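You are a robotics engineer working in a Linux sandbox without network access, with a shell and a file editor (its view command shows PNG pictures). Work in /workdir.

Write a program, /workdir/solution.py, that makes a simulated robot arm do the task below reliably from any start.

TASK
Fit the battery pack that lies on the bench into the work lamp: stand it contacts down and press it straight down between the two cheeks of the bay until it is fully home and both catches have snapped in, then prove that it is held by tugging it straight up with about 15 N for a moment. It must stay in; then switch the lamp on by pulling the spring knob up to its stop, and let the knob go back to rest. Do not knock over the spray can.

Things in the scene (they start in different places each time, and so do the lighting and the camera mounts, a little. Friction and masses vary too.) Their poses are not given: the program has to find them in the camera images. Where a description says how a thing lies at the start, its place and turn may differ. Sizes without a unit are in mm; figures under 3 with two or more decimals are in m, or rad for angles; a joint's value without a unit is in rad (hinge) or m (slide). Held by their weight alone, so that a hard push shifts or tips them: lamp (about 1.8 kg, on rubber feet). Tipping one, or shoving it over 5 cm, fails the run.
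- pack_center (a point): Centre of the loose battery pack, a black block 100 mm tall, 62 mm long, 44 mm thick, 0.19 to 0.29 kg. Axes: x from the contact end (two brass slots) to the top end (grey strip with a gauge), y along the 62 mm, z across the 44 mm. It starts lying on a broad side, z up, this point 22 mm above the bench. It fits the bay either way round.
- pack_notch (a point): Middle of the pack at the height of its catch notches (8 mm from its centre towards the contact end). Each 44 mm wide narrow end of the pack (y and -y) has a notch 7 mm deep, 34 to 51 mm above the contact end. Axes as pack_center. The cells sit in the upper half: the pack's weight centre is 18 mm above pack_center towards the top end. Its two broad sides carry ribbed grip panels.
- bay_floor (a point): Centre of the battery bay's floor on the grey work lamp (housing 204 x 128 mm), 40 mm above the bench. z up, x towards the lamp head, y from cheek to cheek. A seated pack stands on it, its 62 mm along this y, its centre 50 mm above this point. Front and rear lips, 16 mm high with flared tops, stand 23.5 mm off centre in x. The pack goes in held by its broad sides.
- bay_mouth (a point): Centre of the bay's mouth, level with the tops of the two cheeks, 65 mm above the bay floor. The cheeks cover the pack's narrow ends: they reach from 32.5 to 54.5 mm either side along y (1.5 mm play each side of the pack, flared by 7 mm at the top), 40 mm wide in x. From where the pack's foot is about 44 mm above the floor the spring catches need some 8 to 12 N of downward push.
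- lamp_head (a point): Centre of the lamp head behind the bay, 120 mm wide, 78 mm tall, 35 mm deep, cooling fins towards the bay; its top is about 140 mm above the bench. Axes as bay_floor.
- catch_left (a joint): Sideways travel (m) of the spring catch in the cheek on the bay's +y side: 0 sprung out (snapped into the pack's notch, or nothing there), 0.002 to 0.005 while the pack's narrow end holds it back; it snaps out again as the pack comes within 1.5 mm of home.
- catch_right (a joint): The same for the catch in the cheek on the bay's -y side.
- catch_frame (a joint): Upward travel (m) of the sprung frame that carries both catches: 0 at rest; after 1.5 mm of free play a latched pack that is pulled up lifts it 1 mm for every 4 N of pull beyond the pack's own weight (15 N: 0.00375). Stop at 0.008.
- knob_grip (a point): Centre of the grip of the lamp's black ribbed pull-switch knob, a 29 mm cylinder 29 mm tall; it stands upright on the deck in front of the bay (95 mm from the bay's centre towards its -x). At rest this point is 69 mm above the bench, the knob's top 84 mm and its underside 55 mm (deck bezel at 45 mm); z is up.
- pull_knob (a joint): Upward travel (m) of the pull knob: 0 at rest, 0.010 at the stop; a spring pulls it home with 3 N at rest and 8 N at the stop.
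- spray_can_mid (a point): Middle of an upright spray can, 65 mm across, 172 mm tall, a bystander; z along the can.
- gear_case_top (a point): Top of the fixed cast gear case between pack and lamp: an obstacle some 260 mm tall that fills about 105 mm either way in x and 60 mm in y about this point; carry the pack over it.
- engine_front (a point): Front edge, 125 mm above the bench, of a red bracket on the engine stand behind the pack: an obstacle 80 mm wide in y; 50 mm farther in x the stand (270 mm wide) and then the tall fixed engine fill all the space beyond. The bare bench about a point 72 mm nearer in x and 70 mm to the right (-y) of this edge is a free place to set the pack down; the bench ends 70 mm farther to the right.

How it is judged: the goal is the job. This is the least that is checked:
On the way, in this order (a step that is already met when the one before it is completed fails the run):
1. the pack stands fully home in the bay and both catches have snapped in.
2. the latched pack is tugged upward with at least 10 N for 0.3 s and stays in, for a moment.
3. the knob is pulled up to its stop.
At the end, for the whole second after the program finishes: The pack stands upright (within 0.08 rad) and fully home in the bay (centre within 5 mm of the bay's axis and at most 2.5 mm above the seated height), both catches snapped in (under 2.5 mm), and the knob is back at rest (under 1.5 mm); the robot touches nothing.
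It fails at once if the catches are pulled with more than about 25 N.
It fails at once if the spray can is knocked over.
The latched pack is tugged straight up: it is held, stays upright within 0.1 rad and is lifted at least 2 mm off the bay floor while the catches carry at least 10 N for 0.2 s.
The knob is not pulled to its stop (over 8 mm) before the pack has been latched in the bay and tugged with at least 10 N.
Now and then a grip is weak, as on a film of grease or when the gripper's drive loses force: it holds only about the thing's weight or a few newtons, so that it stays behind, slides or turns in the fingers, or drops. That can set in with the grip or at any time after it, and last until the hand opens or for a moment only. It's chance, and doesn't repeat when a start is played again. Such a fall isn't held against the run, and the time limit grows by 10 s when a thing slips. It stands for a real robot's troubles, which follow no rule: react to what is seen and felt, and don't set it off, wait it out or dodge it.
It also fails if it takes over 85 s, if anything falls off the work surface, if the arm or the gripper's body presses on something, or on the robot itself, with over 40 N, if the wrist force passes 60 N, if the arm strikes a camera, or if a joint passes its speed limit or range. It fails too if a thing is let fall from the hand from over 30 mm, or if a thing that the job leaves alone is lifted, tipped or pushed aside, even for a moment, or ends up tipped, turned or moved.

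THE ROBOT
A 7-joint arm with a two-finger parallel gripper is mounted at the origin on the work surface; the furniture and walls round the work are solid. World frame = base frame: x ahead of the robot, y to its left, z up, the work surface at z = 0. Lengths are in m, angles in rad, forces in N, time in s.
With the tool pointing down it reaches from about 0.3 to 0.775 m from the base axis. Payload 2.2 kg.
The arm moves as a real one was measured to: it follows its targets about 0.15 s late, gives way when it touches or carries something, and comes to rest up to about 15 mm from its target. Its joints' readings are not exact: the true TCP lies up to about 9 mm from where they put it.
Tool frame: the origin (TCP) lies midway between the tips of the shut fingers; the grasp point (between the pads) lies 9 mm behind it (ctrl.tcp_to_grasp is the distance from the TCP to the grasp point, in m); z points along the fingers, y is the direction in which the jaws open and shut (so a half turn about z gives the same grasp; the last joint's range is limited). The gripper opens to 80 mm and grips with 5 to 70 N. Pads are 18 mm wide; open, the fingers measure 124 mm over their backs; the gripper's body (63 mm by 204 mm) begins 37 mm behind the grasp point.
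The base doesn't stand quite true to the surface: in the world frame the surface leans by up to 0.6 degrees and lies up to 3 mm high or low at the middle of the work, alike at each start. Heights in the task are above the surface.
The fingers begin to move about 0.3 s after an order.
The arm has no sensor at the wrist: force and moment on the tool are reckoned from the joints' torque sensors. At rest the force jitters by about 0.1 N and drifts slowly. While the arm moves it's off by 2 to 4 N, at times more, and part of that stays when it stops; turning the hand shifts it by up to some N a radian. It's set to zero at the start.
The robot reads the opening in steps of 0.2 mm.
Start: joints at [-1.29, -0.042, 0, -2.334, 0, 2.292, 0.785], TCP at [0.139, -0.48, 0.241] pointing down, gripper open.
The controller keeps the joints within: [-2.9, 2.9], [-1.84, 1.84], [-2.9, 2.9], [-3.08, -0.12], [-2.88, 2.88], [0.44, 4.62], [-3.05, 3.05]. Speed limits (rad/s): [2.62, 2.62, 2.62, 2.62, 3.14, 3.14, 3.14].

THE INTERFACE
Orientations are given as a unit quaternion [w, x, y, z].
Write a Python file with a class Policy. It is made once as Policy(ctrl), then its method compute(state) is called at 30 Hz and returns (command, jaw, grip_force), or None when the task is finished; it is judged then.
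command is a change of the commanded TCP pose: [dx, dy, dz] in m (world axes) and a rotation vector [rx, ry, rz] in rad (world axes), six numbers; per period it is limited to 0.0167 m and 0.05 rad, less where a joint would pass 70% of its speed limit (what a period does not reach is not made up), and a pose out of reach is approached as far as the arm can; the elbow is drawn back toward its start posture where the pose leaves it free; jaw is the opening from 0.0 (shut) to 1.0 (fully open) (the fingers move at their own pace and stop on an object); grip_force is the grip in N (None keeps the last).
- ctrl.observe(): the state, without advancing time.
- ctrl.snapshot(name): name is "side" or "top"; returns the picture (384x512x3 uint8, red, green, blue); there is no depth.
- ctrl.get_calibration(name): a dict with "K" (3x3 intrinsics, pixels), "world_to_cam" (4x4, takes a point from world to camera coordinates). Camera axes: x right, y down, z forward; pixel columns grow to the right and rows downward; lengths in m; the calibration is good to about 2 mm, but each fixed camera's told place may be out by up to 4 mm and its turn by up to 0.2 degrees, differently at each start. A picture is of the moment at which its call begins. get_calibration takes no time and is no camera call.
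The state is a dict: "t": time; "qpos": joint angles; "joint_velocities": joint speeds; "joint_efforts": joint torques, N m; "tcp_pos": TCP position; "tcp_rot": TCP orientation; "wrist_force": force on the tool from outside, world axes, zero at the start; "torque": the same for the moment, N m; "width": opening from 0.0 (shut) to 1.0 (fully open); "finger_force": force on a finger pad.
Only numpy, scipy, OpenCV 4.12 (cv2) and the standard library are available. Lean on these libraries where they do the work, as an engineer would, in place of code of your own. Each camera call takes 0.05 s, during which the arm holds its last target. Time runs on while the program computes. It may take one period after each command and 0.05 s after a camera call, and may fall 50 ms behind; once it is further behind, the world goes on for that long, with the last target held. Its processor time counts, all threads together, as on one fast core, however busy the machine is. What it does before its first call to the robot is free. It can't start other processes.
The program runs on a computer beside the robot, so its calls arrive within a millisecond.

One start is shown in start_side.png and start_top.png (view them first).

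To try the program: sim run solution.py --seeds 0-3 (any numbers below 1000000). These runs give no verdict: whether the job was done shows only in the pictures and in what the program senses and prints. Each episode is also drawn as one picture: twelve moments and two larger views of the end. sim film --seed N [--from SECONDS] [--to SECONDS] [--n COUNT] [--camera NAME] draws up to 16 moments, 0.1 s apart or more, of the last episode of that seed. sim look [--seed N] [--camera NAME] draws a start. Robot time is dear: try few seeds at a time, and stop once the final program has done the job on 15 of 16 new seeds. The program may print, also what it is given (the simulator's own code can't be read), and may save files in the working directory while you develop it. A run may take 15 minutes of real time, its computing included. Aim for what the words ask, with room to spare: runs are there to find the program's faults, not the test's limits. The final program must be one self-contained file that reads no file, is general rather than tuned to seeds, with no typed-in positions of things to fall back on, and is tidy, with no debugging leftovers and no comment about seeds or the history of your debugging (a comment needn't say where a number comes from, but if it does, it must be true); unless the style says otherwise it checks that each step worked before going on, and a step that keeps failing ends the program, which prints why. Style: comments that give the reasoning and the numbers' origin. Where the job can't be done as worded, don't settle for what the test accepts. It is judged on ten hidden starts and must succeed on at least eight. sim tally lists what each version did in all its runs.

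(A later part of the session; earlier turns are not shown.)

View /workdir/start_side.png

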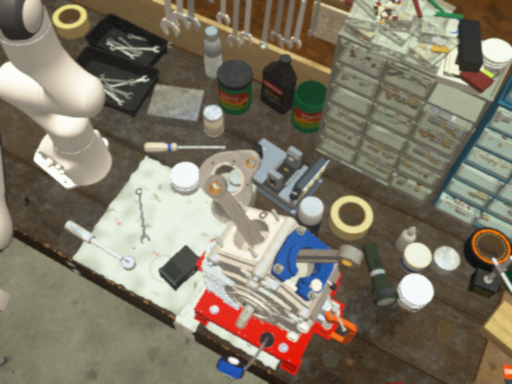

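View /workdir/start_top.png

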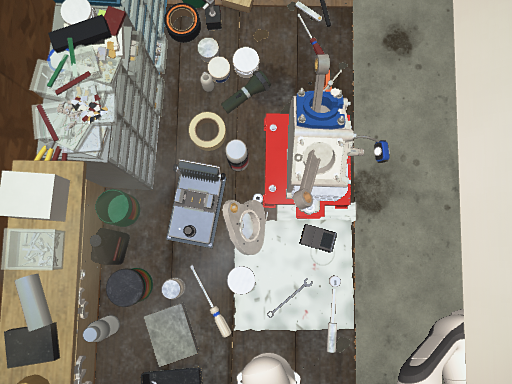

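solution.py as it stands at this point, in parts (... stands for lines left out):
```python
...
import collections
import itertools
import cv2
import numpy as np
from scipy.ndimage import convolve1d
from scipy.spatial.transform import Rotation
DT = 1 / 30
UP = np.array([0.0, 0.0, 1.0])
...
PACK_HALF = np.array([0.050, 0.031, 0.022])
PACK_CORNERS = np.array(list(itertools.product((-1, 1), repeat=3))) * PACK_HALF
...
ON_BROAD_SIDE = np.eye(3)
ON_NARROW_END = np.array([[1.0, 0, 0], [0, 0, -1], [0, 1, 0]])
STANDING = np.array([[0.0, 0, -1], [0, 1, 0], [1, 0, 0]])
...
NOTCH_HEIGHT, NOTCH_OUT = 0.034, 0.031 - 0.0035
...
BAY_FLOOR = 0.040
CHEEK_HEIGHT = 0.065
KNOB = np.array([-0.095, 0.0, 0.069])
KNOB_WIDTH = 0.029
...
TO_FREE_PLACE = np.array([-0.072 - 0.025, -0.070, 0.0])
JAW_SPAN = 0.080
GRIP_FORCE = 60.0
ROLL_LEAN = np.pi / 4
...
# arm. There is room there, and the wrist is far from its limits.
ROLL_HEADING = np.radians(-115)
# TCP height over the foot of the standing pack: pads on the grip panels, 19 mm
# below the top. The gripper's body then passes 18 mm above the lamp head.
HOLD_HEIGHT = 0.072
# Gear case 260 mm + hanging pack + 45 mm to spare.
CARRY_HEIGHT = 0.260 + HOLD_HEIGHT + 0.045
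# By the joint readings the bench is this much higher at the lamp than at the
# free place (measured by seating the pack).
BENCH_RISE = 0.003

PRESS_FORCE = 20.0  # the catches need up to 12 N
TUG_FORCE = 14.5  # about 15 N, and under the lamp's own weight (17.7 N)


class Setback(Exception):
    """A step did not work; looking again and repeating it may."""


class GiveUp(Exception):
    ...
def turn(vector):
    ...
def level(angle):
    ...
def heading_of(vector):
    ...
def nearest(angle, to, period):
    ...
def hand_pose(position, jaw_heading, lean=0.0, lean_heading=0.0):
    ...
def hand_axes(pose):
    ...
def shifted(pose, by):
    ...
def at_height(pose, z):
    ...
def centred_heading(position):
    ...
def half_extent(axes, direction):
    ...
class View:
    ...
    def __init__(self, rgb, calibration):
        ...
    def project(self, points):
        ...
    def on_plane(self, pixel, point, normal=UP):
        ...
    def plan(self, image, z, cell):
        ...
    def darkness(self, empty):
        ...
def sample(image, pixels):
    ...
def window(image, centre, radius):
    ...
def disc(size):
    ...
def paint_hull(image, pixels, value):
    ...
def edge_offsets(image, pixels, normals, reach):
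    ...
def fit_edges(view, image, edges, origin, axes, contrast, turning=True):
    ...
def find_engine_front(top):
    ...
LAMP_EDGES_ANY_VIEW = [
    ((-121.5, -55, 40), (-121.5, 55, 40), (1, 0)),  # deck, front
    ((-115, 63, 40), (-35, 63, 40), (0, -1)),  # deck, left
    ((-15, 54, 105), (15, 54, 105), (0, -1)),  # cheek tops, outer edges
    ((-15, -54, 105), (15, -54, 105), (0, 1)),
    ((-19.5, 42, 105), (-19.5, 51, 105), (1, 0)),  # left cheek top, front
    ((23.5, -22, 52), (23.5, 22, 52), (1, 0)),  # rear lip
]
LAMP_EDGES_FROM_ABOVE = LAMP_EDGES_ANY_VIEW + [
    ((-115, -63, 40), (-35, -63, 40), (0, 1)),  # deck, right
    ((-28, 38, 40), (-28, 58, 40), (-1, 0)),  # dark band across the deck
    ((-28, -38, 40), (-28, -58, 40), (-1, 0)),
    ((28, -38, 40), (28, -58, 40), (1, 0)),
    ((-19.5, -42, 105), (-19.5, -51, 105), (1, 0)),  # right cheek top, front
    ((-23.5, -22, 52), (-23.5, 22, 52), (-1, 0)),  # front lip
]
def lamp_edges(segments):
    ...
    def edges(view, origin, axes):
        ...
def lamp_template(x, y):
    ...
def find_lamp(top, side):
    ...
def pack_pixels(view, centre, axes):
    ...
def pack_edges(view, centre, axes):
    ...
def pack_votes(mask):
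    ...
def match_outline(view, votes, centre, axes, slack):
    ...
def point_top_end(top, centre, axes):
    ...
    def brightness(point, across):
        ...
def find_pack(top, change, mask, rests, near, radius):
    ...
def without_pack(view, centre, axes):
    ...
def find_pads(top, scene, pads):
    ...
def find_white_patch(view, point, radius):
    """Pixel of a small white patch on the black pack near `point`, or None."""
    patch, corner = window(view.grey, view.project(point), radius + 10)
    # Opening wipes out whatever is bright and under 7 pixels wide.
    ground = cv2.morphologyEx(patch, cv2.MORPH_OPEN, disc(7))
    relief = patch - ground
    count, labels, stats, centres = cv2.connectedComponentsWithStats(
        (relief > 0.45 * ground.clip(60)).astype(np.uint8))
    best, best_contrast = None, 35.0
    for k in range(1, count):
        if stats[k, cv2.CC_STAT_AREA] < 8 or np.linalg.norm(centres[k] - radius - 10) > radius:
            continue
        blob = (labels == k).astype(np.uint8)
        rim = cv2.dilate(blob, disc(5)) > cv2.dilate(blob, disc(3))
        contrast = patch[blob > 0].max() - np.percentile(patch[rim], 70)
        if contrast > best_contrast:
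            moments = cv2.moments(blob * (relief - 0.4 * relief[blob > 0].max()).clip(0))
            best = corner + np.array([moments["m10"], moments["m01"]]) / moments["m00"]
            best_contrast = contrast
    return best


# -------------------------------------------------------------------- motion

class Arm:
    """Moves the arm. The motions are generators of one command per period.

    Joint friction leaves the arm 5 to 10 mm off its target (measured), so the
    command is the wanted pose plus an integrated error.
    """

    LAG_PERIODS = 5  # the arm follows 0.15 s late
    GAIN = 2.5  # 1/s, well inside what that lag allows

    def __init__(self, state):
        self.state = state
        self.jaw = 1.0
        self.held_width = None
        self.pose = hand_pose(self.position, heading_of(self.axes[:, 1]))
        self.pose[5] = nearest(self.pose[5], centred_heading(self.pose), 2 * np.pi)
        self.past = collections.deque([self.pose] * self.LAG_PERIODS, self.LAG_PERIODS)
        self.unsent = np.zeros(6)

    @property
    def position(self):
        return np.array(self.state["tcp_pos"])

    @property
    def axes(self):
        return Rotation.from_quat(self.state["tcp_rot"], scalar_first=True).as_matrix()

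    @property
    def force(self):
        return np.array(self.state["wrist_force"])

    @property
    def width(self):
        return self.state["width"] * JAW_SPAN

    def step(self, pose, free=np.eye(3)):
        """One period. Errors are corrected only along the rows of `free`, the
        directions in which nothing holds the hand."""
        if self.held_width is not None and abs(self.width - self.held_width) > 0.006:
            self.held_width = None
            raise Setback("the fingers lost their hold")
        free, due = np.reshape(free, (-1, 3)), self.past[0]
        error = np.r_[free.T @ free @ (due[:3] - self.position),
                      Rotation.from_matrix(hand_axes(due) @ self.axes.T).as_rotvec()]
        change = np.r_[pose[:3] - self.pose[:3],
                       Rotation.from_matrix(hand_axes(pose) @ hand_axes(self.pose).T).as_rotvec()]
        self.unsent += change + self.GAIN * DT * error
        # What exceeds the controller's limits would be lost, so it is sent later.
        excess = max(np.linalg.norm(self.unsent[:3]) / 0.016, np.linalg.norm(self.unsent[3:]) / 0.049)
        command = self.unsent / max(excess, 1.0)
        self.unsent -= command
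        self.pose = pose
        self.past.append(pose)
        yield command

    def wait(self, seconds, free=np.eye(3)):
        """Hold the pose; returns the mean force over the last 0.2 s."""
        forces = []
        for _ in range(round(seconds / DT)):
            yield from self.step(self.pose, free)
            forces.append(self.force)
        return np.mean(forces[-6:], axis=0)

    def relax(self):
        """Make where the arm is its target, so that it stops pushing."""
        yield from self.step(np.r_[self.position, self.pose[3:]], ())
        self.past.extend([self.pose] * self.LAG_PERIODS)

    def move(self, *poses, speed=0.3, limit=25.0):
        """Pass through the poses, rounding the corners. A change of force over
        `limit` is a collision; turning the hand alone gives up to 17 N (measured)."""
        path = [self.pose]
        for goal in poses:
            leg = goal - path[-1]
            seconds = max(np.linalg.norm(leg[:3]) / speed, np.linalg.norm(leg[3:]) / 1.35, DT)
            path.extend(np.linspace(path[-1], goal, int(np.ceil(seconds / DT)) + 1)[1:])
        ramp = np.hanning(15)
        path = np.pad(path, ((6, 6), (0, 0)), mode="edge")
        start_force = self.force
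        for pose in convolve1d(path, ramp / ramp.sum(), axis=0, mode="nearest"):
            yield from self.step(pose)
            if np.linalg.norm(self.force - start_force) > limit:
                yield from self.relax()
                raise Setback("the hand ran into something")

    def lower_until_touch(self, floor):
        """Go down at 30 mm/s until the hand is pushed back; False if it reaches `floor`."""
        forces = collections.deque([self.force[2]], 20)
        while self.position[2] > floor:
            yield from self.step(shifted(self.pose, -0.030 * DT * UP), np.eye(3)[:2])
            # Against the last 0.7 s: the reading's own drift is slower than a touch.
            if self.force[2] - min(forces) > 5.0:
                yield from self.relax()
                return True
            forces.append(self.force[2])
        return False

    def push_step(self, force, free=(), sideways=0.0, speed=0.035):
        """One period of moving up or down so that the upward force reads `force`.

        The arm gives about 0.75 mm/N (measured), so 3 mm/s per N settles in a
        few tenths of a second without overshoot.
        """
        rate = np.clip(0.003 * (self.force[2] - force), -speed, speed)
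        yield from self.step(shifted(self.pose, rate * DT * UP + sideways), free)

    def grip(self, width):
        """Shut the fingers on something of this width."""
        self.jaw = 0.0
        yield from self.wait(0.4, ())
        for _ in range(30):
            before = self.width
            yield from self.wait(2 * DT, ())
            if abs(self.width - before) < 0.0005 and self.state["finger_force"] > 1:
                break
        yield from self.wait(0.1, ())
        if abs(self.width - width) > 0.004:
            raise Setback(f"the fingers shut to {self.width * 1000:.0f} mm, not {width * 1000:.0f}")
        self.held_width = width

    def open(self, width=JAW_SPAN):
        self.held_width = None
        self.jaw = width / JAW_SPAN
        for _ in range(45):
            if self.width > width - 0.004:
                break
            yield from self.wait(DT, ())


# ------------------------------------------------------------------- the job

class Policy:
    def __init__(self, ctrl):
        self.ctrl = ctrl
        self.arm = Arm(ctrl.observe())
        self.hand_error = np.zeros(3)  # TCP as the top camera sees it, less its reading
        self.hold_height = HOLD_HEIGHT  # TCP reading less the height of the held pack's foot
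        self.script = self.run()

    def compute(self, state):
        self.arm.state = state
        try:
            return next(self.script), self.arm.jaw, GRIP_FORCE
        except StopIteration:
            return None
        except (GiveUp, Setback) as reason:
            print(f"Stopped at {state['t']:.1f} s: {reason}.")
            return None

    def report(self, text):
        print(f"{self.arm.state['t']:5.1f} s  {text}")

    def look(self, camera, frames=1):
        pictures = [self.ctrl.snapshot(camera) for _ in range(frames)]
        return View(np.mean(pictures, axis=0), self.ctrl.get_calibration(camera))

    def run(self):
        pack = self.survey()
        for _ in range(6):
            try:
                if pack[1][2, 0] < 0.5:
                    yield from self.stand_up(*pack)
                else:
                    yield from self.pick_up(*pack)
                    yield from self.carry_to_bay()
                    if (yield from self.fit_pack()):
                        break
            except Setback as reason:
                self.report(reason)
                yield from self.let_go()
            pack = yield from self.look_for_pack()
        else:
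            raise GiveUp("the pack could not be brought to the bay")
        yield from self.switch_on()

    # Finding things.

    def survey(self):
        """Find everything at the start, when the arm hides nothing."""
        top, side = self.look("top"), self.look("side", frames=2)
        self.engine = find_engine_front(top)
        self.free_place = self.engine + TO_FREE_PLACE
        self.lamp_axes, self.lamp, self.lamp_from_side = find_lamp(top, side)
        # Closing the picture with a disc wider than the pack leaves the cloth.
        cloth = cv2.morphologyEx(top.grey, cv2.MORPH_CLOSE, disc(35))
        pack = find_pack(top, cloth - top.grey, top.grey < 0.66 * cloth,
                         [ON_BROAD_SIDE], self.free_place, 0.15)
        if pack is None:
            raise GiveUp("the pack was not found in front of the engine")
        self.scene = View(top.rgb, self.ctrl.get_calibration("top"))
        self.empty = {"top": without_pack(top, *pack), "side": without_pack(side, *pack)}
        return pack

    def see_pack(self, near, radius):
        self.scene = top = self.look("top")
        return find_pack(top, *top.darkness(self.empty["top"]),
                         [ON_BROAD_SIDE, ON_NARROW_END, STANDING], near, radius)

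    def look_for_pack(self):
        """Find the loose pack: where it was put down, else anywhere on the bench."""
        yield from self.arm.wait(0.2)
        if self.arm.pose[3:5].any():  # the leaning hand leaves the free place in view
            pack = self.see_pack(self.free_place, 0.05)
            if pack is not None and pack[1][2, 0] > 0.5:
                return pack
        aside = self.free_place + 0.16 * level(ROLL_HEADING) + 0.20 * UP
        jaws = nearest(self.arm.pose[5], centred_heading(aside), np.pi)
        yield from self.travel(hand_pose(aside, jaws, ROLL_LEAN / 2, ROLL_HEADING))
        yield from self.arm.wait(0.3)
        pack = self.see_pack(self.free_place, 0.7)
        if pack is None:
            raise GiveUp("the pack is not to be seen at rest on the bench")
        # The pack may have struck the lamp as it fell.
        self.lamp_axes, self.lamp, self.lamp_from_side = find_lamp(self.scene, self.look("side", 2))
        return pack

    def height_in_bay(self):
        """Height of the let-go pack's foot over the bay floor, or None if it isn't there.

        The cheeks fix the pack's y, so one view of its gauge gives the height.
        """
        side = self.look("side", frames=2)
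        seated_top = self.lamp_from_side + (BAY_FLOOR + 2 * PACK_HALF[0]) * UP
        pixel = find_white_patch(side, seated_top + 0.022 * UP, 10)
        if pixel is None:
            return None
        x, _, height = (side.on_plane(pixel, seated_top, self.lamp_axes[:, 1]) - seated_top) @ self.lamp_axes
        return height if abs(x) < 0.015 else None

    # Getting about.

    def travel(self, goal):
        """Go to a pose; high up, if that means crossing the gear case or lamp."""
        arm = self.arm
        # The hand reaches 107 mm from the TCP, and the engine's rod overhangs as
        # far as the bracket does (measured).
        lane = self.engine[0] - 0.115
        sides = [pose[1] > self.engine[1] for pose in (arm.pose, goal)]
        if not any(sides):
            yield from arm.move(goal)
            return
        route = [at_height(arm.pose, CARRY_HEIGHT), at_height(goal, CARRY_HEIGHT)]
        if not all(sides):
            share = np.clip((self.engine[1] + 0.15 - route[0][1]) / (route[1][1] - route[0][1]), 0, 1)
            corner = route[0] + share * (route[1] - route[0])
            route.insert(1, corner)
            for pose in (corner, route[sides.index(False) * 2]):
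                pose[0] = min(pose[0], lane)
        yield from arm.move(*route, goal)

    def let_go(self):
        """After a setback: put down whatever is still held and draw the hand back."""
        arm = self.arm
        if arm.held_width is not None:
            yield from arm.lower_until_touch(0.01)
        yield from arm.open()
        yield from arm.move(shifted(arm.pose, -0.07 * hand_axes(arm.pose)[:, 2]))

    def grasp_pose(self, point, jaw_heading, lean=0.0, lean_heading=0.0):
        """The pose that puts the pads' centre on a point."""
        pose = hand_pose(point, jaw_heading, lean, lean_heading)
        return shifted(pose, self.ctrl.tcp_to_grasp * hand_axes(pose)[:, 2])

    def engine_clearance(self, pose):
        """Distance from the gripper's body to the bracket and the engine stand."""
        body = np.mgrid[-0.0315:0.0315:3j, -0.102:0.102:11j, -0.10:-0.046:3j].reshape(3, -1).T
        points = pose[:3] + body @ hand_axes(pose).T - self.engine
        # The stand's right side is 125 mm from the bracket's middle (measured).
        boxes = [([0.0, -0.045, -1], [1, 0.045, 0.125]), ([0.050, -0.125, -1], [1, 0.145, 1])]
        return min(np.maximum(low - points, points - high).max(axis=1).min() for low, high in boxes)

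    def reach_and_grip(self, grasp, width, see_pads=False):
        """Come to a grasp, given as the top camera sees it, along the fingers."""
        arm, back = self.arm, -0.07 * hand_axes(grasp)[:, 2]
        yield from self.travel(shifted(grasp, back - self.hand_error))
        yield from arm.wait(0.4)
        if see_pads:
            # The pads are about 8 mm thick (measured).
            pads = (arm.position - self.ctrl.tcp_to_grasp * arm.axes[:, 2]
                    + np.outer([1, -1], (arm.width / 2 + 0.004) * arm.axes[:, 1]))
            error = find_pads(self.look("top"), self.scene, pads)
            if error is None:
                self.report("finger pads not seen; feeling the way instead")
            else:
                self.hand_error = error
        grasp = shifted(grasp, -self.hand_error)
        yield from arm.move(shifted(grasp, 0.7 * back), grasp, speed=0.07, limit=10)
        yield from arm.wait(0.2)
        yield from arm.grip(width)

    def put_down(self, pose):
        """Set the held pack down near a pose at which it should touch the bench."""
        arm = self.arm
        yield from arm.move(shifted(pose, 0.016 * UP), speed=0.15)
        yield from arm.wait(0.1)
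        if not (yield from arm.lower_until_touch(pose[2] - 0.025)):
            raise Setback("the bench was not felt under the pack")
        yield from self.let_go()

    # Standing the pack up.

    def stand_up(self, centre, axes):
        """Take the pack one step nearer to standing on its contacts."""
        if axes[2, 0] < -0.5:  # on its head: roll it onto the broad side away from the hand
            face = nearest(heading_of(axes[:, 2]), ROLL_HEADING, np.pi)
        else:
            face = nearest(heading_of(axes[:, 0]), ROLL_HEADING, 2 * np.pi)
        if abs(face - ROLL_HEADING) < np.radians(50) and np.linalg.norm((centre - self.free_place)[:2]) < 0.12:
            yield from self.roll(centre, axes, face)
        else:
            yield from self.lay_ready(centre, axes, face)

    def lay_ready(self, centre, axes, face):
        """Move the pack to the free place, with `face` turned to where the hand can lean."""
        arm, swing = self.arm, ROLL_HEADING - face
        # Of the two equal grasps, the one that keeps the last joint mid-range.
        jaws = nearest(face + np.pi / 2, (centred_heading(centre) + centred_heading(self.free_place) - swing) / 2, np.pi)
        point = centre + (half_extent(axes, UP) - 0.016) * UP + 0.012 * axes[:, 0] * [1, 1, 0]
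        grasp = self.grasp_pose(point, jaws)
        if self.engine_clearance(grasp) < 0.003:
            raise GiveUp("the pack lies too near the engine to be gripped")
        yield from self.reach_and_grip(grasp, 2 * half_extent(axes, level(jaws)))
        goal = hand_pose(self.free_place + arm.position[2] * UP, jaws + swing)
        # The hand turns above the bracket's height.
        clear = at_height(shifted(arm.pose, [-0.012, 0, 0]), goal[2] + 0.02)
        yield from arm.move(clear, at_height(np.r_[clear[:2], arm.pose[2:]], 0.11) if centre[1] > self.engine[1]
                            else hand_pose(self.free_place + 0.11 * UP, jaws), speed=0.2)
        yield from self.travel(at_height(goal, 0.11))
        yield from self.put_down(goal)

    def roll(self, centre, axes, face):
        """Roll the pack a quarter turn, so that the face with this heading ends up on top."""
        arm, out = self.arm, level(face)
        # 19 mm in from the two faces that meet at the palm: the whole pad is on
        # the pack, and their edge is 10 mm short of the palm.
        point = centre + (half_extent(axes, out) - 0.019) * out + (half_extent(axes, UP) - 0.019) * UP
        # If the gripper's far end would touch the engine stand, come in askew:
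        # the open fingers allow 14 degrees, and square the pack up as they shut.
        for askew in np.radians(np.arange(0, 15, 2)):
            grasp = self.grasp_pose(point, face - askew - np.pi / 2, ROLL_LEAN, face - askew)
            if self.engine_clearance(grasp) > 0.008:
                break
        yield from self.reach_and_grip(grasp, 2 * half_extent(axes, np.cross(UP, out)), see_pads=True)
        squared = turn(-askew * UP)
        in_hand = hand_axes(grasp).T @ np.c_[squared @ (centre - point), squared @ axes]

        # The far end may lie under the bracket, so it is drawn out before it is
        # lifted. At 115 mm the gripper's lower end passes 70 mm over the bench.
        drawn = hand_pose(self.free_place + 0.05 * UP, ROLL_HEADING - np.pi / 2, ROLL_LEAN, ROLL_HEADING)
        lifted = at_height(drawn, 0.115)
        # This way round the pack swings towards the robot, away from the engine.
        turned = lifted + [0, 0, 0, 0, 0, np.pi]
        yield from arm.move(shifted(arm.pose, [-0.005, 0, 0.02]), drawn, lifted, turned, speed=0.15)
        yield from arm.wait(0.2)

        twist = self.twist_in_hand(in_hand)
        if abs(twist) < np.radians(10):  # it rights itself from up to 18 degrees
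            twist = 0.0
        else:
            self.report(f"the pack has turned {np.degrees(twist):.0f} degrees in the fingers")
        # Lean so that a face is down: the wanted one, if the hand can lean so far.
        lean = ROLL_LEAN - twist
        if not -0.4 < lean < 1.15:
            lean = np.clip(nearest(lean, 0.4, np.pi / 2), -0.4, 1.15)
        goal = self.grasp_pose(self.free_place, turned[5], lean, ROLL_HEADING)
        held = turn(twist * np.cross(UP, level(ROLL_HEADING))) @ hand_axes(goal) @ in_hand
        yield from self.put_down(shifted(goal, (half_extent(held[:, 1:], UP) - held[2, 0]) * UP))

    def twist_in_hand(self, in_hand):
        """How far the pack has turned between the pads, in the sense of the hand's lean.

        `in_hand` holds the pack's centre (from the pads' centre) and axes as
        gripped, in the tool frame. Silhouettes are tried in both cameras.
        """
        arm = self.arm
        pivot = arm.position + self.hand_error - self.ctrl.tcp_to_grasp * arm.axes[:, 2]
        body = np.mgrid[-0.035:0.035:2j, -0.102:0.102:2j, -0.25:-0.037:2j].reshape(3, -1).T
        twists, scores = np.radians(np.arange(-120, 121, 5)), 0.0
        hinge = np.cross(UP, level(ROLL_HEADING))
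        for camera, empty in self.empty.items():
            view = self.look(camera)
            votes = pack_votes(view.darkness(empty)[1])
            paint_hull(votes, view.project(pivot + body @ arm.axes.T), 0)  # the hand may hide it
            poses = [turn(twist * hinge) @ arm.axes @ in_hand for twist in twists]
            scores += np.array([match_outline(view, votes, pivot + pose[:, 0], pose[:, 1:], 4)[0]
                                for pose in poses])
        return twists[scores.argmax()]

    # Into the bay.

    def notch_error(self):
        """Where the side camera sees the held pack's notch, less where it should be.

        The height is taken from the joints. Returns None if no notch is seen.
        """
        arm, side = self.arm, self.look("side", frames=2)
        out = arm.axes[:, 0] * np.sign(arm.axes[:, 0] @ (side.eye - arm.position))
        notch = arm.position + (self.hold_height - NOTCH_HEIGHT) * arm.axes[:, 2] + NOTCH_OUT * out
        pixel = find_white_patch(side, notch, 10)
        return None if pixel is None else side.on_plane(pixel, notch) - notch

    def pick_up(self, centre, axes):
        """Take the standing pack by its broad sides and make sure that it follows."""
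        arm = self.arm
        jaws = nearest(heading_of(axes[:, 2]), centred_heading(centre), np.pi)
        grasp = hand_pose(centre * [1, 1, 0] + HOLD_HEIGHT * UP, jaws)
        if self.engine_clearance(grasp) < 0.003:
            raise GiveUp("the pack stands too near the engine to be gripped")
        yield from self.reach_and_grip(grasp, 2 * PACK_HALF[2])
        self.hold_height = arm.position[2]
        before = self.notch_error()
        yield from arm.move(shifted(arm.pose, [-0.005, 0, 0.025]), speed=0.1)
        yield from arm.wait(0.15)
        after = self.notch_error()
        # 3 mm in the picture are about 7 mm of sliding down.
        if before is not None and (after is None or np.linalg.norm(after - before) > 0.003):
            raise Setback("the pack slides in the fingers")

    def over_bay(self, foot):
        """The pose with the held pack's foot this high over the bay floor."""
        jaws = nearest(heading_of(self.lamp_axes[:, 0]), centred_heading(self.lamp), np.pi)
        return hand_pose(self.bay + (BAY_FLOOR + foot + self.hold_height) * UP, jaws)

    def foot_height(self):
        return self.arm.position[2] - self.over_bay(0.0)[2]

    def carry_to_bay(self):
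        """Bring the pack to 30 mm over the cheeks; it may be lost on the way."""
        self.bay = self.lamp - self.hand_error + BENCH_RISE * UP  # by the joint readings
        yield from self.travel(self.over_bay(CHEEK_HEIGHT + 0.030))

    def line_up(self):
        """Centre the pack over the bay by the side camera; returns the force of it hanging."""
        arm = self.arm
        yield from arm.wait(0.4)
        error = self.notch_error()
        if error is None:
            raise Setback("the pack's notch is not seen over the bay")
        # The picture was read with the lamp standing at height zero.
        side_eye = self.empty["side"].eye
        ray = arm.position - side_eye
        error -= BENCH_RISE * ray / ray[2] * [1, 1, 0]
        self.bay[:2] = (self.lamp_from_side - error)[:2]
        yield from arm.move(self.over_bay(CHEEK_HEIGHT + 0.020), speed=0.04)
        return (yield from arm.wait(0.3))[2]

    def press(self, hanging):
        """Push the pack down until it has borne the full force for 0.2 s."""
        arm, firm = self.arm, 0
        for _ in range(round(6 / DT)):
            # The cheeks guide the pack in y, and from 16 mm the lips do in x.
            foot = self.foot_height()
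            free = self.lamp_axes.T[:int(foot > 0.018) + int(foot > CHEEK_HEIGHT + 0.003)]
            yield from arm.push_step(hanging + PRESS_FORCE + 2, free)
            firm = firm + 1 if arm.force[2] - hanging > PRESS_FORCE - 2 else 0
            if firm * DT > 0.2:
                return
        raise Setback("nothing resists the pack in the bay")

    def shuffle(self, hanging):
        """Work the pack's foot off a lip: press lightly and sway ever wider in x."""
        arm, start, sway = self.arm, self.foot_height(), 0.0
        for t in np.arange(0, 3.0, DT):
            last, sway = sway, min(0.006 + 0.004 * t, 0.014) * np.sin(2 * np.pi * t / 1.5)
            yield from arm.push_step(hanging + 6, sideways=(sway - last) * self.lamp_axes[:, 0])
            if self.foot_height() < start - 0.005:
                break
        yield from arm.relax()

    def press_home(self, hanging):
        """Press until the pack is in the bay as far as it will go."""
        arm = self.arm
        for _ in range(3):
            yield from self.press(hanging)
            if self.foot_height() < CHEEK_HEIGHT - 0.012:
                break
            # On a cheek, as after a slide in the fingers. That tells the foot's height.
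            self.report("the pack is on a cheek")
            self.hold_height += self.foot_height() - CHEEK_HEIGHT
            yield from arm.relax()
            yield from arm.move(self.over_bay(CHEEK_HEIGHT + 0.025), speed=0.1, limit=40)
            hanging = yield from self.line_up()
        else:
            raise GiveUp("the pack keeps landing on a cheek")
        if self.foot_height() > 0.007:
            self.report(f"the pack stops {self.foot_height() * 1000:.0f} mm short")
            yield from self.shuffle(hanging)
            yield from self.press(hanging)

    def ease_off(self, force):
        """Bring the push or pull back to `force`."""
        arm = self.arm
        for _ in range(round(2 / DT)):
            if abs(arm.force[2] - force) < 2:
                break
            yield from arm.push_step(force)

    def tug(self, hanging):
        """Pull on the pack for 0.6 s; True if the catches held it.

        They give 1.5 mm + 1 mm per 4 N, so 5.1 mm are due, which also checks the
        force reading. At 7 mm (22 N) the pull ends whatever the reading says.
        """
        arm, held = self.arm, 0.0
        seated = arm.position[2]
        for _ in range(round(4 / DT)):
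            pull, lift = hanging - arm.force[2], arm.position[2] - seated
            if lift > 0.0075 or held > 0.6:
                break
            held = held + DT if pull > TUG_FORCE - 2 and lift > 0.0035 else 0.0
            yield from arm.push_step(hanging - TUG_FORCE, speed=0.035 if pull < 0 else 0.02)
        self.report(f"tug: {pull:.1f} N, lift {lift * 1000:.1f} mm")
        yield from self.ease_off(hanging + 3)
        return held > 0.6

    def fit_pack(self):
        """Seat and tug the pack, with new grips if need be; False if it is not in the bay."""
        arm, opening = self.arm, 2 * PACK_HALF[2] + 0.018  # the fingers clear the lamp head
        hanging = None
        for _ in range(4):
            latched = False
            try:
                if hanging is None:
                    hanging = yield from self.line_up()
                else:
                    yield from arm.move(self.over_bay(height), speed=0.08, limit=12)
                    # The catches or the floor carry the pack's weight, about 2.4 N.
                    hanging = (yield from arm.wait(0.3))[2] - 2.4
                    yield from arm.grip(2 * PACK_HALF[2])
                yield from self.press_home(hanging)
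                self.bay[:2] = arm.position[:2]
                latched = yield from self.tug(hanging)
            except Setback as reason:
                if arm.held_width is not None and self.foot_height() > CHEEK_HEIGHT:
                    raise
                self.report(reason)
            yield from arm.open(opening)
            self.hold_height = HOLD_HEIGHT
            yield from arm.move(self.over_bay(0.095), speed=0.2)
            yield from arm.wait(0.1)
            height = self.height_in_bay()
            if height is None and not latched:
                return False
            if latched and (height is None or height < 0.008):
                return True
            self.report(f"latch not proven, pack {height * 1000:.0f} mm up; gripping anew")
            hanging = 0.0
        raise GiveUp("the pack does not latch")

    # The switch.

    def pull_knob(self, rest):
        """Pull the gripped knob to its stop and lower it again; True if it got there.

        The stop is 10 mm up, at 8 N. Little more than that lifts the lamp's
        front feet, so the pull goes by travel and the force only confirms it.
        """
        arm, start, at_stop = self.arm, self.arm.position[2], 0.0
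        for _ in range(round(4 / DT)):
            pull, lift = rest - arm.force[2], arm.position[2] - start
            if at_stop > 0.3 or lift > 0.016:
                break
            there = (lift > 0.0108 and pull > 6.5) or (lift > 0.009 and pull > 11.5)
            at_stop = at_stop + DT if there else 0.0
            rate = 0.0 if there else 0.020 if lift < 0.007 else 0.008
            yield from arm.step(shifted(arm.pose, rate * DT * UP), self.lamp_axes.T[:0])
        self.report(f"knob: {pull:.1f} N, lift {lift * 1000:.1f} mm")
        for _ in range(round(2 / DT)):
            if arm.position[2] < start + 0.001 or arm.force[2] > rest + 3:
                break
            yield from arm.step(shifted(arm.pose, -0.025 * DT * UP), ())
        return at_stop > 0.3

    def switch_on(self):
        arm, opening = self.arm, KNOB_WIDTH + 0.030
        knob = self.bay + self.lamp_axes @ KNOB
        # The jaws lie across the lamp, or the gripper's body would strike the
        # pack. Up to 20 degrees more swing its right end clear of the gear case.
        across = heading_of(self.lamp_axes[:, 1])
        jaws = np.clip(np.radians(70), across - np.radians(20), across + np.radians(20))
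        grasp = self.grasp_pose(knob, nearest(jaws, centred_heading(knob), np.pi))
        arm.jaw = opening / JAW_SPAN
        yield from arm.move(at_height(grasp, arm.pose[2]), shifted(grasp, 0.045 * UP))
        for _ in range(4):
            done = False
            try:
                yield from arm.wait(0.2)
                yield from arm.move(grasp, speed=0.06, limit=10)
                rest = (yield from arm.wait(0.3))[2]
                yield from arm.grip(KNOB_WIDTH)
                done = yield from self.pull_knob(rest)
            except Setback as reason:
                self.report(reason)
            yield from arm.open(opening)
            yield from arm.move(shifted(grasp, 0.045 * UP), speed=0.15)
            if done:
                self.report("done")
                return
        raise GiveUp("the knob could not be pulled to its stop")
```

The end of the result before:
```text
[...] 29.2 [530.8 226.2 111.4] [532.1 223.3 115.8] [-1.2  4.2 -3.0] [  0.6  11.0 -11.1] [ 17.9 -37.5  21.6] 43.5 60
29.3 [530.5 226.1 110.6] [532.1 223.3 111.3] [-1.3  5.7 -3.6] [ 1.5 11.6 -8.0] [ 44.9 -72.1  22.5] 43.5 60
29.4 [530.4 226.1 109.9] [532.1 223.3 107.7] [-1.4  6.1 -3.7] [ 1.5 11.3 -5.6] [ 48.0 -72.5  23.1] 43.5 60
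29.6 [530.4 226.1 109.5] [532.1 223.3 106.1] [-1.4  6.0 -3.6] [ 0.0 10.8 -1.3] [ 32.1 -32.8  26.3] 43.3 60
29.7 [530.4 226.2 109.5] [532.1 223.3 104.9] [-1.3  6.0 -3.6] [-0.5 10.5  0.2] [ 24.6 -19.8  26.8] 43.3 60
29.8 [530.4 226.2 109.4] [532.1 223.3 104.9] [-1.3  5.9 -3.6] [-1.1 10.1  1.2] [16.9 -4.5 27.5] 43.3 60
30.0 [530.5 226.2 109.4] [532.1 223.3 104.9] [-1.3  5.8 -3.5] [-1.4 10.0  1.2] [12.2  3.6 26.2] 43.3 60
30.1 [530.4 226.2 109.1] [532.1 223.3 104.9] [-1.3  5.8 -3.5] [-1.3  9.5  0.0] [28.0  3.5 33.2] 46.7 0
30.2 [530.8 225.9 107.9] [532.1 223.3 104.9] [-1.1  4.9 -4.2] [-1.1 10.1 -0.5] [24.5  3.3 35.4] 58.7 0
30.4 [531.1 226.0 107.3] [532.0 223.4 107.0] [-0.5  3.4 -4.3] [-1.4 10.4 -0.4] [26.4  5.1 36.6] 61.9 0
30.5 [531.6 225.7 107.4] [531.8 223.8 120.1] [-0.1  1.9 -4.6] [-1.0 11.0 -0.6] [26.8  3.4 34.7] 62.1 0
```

```bash
cd /workdir; cat > ed.py <<'E'
import re
s=open('solution.py').read()
def rep(a,b):
    global s
    assert s.count(a)==1,(s.count(a),a)
    s=s.replace(a,b)
def between(a,b,new):
    global s
    i=s.index(a);j=s.index(b,i);s=s[:i]+new+s[j:]
E
cat > e1.py <<'E'
exec(open('ed.py').read())
between("# By the joint readings the bench","\nPRESS_FORCE","")
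rep("TUG_FORCE = 14.5  # about 15 N, and under the lamp's own weight (17.7 N)","TUG_FORCE = 14.5  # about 15 N, and under the lamp's own weight (17.7 N)\nPACK_WEIGHT = 2.4  # middle of its range")
rep("LAG_PERIODS = 5  # the arm follows 0.15 s late","LAG_PERIODS = 6  # from a command to the reading of it (measured: 0.2 s)")
between("    def lower_until_touch","    def push_step",'''    def lower_until_touch(self, floor):
        """Go down at 30 mm/s until the hand is pushed back, at most to `floor`."""
        forces = collections.deque([self.force[2]], 20)
        # Against the last 0.7 s: the reading's own drift is slower than a touch.
        while self.position[2] > floor and self.force[2] - min(forces) < 4.5:
            forces.append(self.force[2])
            yield from self.step(shifted(self.pose, -0.030 * DT * UP), np.eye(3)[:2])
        yield from self.relax()

''')
between("    def run(self):","    # Finding things.",'''    def run(self):
        pack = self.survey()
        height = None
        for _ in range(6):
            try:
                if pack[1][2, 0] < 0.5:
                    yield from self.stand_up(*pack)
                else:
                    yield from self.pick_up(*pack)
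                    yield from self.insert()
                    break
            except Setback as reason:
                self.report(reason)
                yield from self.let_go()
                # Lost just over the bay, the pack may have dropped into it.
                if np.linalg.norm((self.arm.position - self.lamp)[:2]) < 0.04:
                    height = self.height_in_bay()
                    if height is not None:
                        break
            pack = yield from self.look_for_pack()
        else:
            raise GiveUp("the pack could not be brought to the bay")
        yield from self.prove_latch(height or 0.0)
        yield from self.switch_on()

''')
rep('''            # The pads are about 8 mm thick (measured).
            pads = (arm.position - self.ctrl.tcp_to_grasp * arm.axes[:, 2]
                    + np.outer([1, -1], (arm.width / 2 + 0.004) * arm.axes[:, 1]))
''','''            # What shows of a pad is its upper edge, 9 mm off the finger's middle
            # and about 8 mm thick (measured).
            upper = arm.axes[:, 0] * np.sign(arm.axes[2, 0])
            pads = (arm.position - self.ctrl.tcp_to_grasp * arm.axes[:, 2] + 0.009 * upper
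                    + np.outer([1, -1], (arm.width / 2 + 0.004) * arm.axes[:, 1]))
''')
between("        grasp = shifted(grasp, -self.hand_error)\n","    # Standing the pack up.",'''        yield from self.close_in(shifted(grasp, -self.hand_error))
        yield from arm.grip(width)

    def close_in(self, grasp):
        """The last, slow stretch to a grasp; returns the force reading there."""
        arm = self.arm
        try:
            yield from arm.move(grasp, speed=0.06, limit=10)
        except Setback:
            # A touch within the joint readings' own error still leaves a good grasp.
            if np.linalg.norm(arm.position - grasp[:3]) > 0.009:
                raise
        return (yield from arm.wait(0.3))[2]

    def put_down(self, pose):
        """Set the held pack down near a pose at which it should touch the bench."""
        arm = self.arm
        # 16 mm either way cover the errors of the joint readings and of the grasp.
        yield from arm.move(shifted(pose, 0.016 * UP), speed=0.15)
        yield from arm.wait(0.1)
        yield from arm.lower_until_touch(pose[2] - 0.016)
        yield from self.let_go()

''')
between("        goal = hand_pose(self.free_place + arm.position[2] * UP","    def roll(",'''        goal = hand_pose(self.free_place + arm.position[2] * UP, jaws + swing)
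        if centre[1] < self.engine[1]:  # out from under the bracket, then up above it
            drawn = hand_pose(goal[:3] + 0.03 * UP, jaws)
            yield from arm.move(shifted(arm.pose, [-0.005, 0, 0.02]), drawn,
                                shifted(drawn, 0.05 * UP), speed=0.2)
        yield from self.travel(shifted(goal, 0.08 * UP))
        yield from self.put_down(goal)

''')
rep("if abs(twist) < np.radians(10):","if abs(twist) < np.radians(12):")
between("    def carry_to_bay","    def line_up","")
between("        # The picture was read with","        self.bay[:2] = (self","")
between("    def press_home","    def ease_off",'''    def press_home(self, hanging):
        """Press the pack, which is between the cheeks, past the lips to the floor."""
        yield from self.press(hanging)
        if self.foot_height() > 0.007:  # on a lip it stops 13 mm short (measured)
            self.report(f"the pack stops {self.foot_height() * 1000:.0f} mm short")
            yield from self.shuffle(hanging)
            yield from self.press(hanging)

    def insert(self):
        """Carry the pack over the gear case and press it in between the cheeks."""
        arm = self.arm
        self.bay = self.lamp - self.hand_error  # by the joint readings
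        yield from self.travel(self.over_bay(CHEEK_HEIGHT + 0.030))
        for _ in range(3):
            hanging = yield from self.line_up()
            yield from self.press(hanging)
            if self.foot_height() < CHEEK_HEIGHT - 0.012:
                if self.foot_height() > 0.007:
                    yield from self.press_home(hanging)
                yield from self.ease_off(hanging + PACK_WEIGHT)
                self.bay[:2] = arm.position[:2]
                return
            # On a cheek, as after a slide in the fingers. That tells the foot's height.
            self.report("the pack is on a cheek")
            self.hold_height += self.foot_height() - CHEEK_HEIGHT
            yield from self.ease_off(hanging)
            yield from arm.relax()
            yield from arm.move(self.over_bay(CHEEK_HEIGHT + 0.025), speed=0.1)
        raise GiveUp("the pack keeps landing on a cheek")

''')
between("    def tug(self","    # The switch.",'''    def tug(self, hanging):
        """Pull on the pack for 0.6 s; True if the catches held it.

        They give 1.5 mm + 1 mm per 4 N, so 5.1 mm are due, which also checks the
        force reading. At 7.5 mm (24 N) the pull ends whatever the reading says.
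        """
        arm, held = self.arm, 0.0
        seated = arm.position[2]
        for _ in range(round(5 / DT)):
            pull = hanging - arm.force[2]
            if pull < -PACK_WEIGHT:  # still on the floor
                seated = arm.position[2]
            lift = arm.position[2] - seated
            if lift > 0.0075 or held > 0.6:
                break
            held = held + DT if pull > TUG_FORCE - 1.5 and lift > 0.003 else 0.0
            yield from arm.push_step(hanging - TUG_FORCE, speed=0.035 if pull < 0 else 0.02)
        self.report(f"tug: {pull:.1f} N, lift {lift * 1000:.1f} mm")
        yield from self.ease_off(hanging + PACK_WEIGHT + 1)
        return held > 0.6

    def prove_latch(self, height):
        """Grip the pack anew where it stands in the bay, press it home and tug it.

        Letting go lets the pack settle square, which a tilt of a degree in the
        fingers prevents, and gives the force's zero in the posture of the tug.
        """
        arm, opening = self.arm, 2 * PACK_HALF[2] + 0.016  # the fingers clear the lamp head
        self.hold_height = HOLD_HEIGHT
        for _ in range(4):
            latched = False
            try:
                yield from arm.open(opening)
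                if abs(self.foot_height() - height) > 0.006:
                    yield from self.close_in(self.over_bay(height))
                hanging = (yield from arm.wait(0.3, ()))[2] - PACK_WEIGHT
                yield from arm.grip(2 * PACK_HALF[2])
                yield from self.press_home(hanging)
                self.bay[:2] = arm.position[:2]
                latched = yield from self.tug(hanging)
            except Setback as reason:
                self.report(reason)
            yield from arm.open(opening)
            yield from arm.relax()
            yield from arm.move(self.over_bay(0.095), speed=0.2)
            height = self.height_in_bay()
            if height is None and not latched:
                raise GiveUp("the pack is not standing in the bay")
            if latched and (height is None or height < 0.008):
                return
            self.report("the latch is not proven; gripping anew")
        raise GiveUp("the pack does not latch")

''')
between("            there = (lift","            at_stop = at_stop","""            # The reading is good to about 1 N, so a little less will do further up.
            there = lift > 0.0103 and pull > (8.3 if lift < 0.012 else 7.0) or pull > 13
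""")
rep("rate = 0.0 if there else 0.020 if lift < 0.007 else 0.008\n            yield from arm.step(shifted(arm.pose, rate * DT * UP), self.lamp_axes.T[:0])","rate = 0.0 if there else 0.020 if lift < 0.007 else 0.007\n            yield from arm.step(shifted(arm.pose, rate * DT * UP), ())")
rep("return at_stop > 0.3","return at_stop > 0.3 and lift > 0.009")
rep('''                yield from arm.move(grasp, speed=0.06, limit=10)
                rest = (yield from arm.wait(0.3))[2]
''','''                rest = yield from self.close_in(grasp)
''')
rep('''            if done:
''','''            if done:
                yield from arm.wait(0.2)
''')
rep('''        yield from arm.move(at_height(grasp, arm.pose[2]), shifted''','''        yield from arm.move(at_height(grasp, arm.pose[2]), shifted''')
open('solution.py','w').write(s)
E
python3 e1.py; cat >> dbg_tail.py <<'E'
_lt=Arm.lower_until_touch
def _l(s,f):
    yield from _lt(s,f);print('  touch at %.1f'%((s.position[2]-f-.016)*1e3))
Arm.lower_until_touch=_l
E
cat solution.py dbg_tail.py > dbg.py; time sim run dbg.py --seeds 1,3,4,5 | grep -v drawn
```

```text
seed 1: ran (46.38 s, 0.23 s of it while the program computed)
  peaks (forces smoothed over 0.04 s; joint_speed as a share of its limit): {'wrist_N': 20.91, 'joint_speed': 0.71}
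  printed:
    id 412_520 pack [ 413. -130.   22.] -120 lamp [520.3 235.8   0. ] -1
      twist 5 hand_error [-6.1  7.1 -0. ]
      touch at -2.9
      touch at 46.0
      12.4 see (array([ 368.3, -158.9,   50. ]), [[0.0, -0.91, -0.42], [0.0, 0.42, -0.91], [1.0, 0.0, 0.0]])
      17.4 notch [-4.3  2.7  0. ] hold 70.4
      18.4 notch [-5.2  3.8 -0. ] hold 70.4
      22.5 notch [-7.7  1.  -0. ] hold 70.4
      27.0 pressed foot 0.4 vs aim [-0.8  1.7]
      30.2 pressed foot -1.0 vs aim [-0.8  1.6]
     33.0 s  tug: 14.3 N, lift 5.4 mm
      height in bay 2.4
     42.2 s  knob: 9.6 N, lift 11.6 mm
     44.9 s  done
seed 3: ran (62.13 s, 0.21 s of it while the program computed)
  peaks (forces smoothed over 0.04 s; joint_speed as a share of its limit): {'wrist_N': 21.22, 'joint_speed': 0.71}
  printed:
    id 389_477 pack [ 389. -179.   22.] -146 lamp [477.9 236.4   0. ] -8
      twist 0 hand_error [-4.8 -0.7  0. ]
      touch at -4.4
      touch at 44.6
      12.5 see (array([ 371.9, -178.8,   50. ]), [[0.0, -0.91, -0.42], [0.0, 0.42, -0.91], [1.0, 0.0, 0.0]])
      17.6 notch [-5.2  3.5  0. ] hold 70.5
      18.5 notch [-6.1  5.  -0. ] hold 70.5
      22.5 notch [-7.7 -1.7  0. ] hold 70.5
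      26.9 pressed foot 0.1 vs aim [-0.8  2.2]
      30.6 pressed foot -12.8 vs aim [-0.2  0.4]
     32.4 s  tug: -1.9 N, lift 7.6 mm
      height in bay 3.7
     33.7 s  the latch is not proven; gripping anew
      38.4 pressed foot -12.9 vs aim [-0.4  0.6]
     39.8 s  tug: 0.5 N, lift 8.0 mm
      height in bay 2.8
     42.2 s  the latch is not proven; gripping anew
      46.5 pressed foot 1.9 vs aim [0.2 0.2]
     49.0 s  tug: 14.1 N, lift 4.6 mm
      height in bay 3.0
     57.9 s  knob: 9.5 N, lift 10.9 mm
     60.7 s  done
seed 4: ran (45.89 s, 0.24 s of it while the program computed)
  peaks (forces smoothed over 0.04 s; joint_speed as a share of its limit): {'wrist_N': 20.21, 'joint_speed': 0.71}
  printed:
    id 396_463 pack [ 397. -185.   22.] -130 lamp [463.  282.7   0. ] -19
      twist 5 hand_error [-7.7  7.3  0. ]
      touch at -3.0
      touch at 45.1
      12.4 see (array([ 364.4, -163.5,   50. ]), [[0.0, -0.9, -0.43], [0.0, 0.43, -0.9], [1.0, 0.0, 0.0]])
      17.5 notch [-6.5  1.1  0. ] hold 70.5
      18.4 notch [-7.7  1.4  0. ] hold 70.5
      22.5 notch [-10.8  -2.5  -0. ] hold 70.5
      27.0 pressed foot -0.1 vs aim [-1.3  3. ]
      30.3 pressed foot 0.0 vs aim [0.  2.3]
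     32.9 s  tug: 14.5 N, lift 3.9 mm
      height in bay 5.4
     41.7 s  knob: 10.1 N, lift 10.6 mm
     44.4 s  done
seed 5: ran (37.3 s, 0.18 s of it while the program computed)
  peaks (forces smoothed over 0.04 s; joint_speed as a share of its limit): {'wrist_N': 23.15, 'joint_speed': 0.71}
  printed:
    id 387_542 pack [ 388. -178.   22.] -152 lamp [542.7 228.6   0. ] -14
      twist 0 hand_error [-5.3  4.9  0. ]
      touch at -4.2
      touch at 44.8
      12.6 see (array([ 370.2, -169.1,   50. ]), [[0.0, -0.91, -0.41], [0.0, 0.41, -0.91], [1.0, 0.0, 0.0]])
      17.6 notch [-8.9  5.8  0. ] hold 70.5
      18.6 notch [-9.   6.5 -0. ] hold 70.5
      22.7 notch [-10.5  -1.1   0. ] hold 70.5
      25.5 pressed foot 58.8 vs aim [ 1.9 -1.6]
     25.5 s  the pack is on a cheek
      27.6 notch [-8.9 -4.7  0. ] hold 64.3
      29.9 pressed foot 65.5 vs aim [-0.5 -4.3]
     29.9 s  the pack is on a cheek
      32.0 notch [-8.6 -4.5  0. ] hold 64.8
      34.2 pressed foot 65.2 vs aim [ 0.9 -3.6]
     34.2 s  the pack is on a cheek
    Stopped at 35.9 s: the pack keeps landing on a cheek.
4 run

real	3m10.078s
user	0m0.045s
sys	0m0.014s
```

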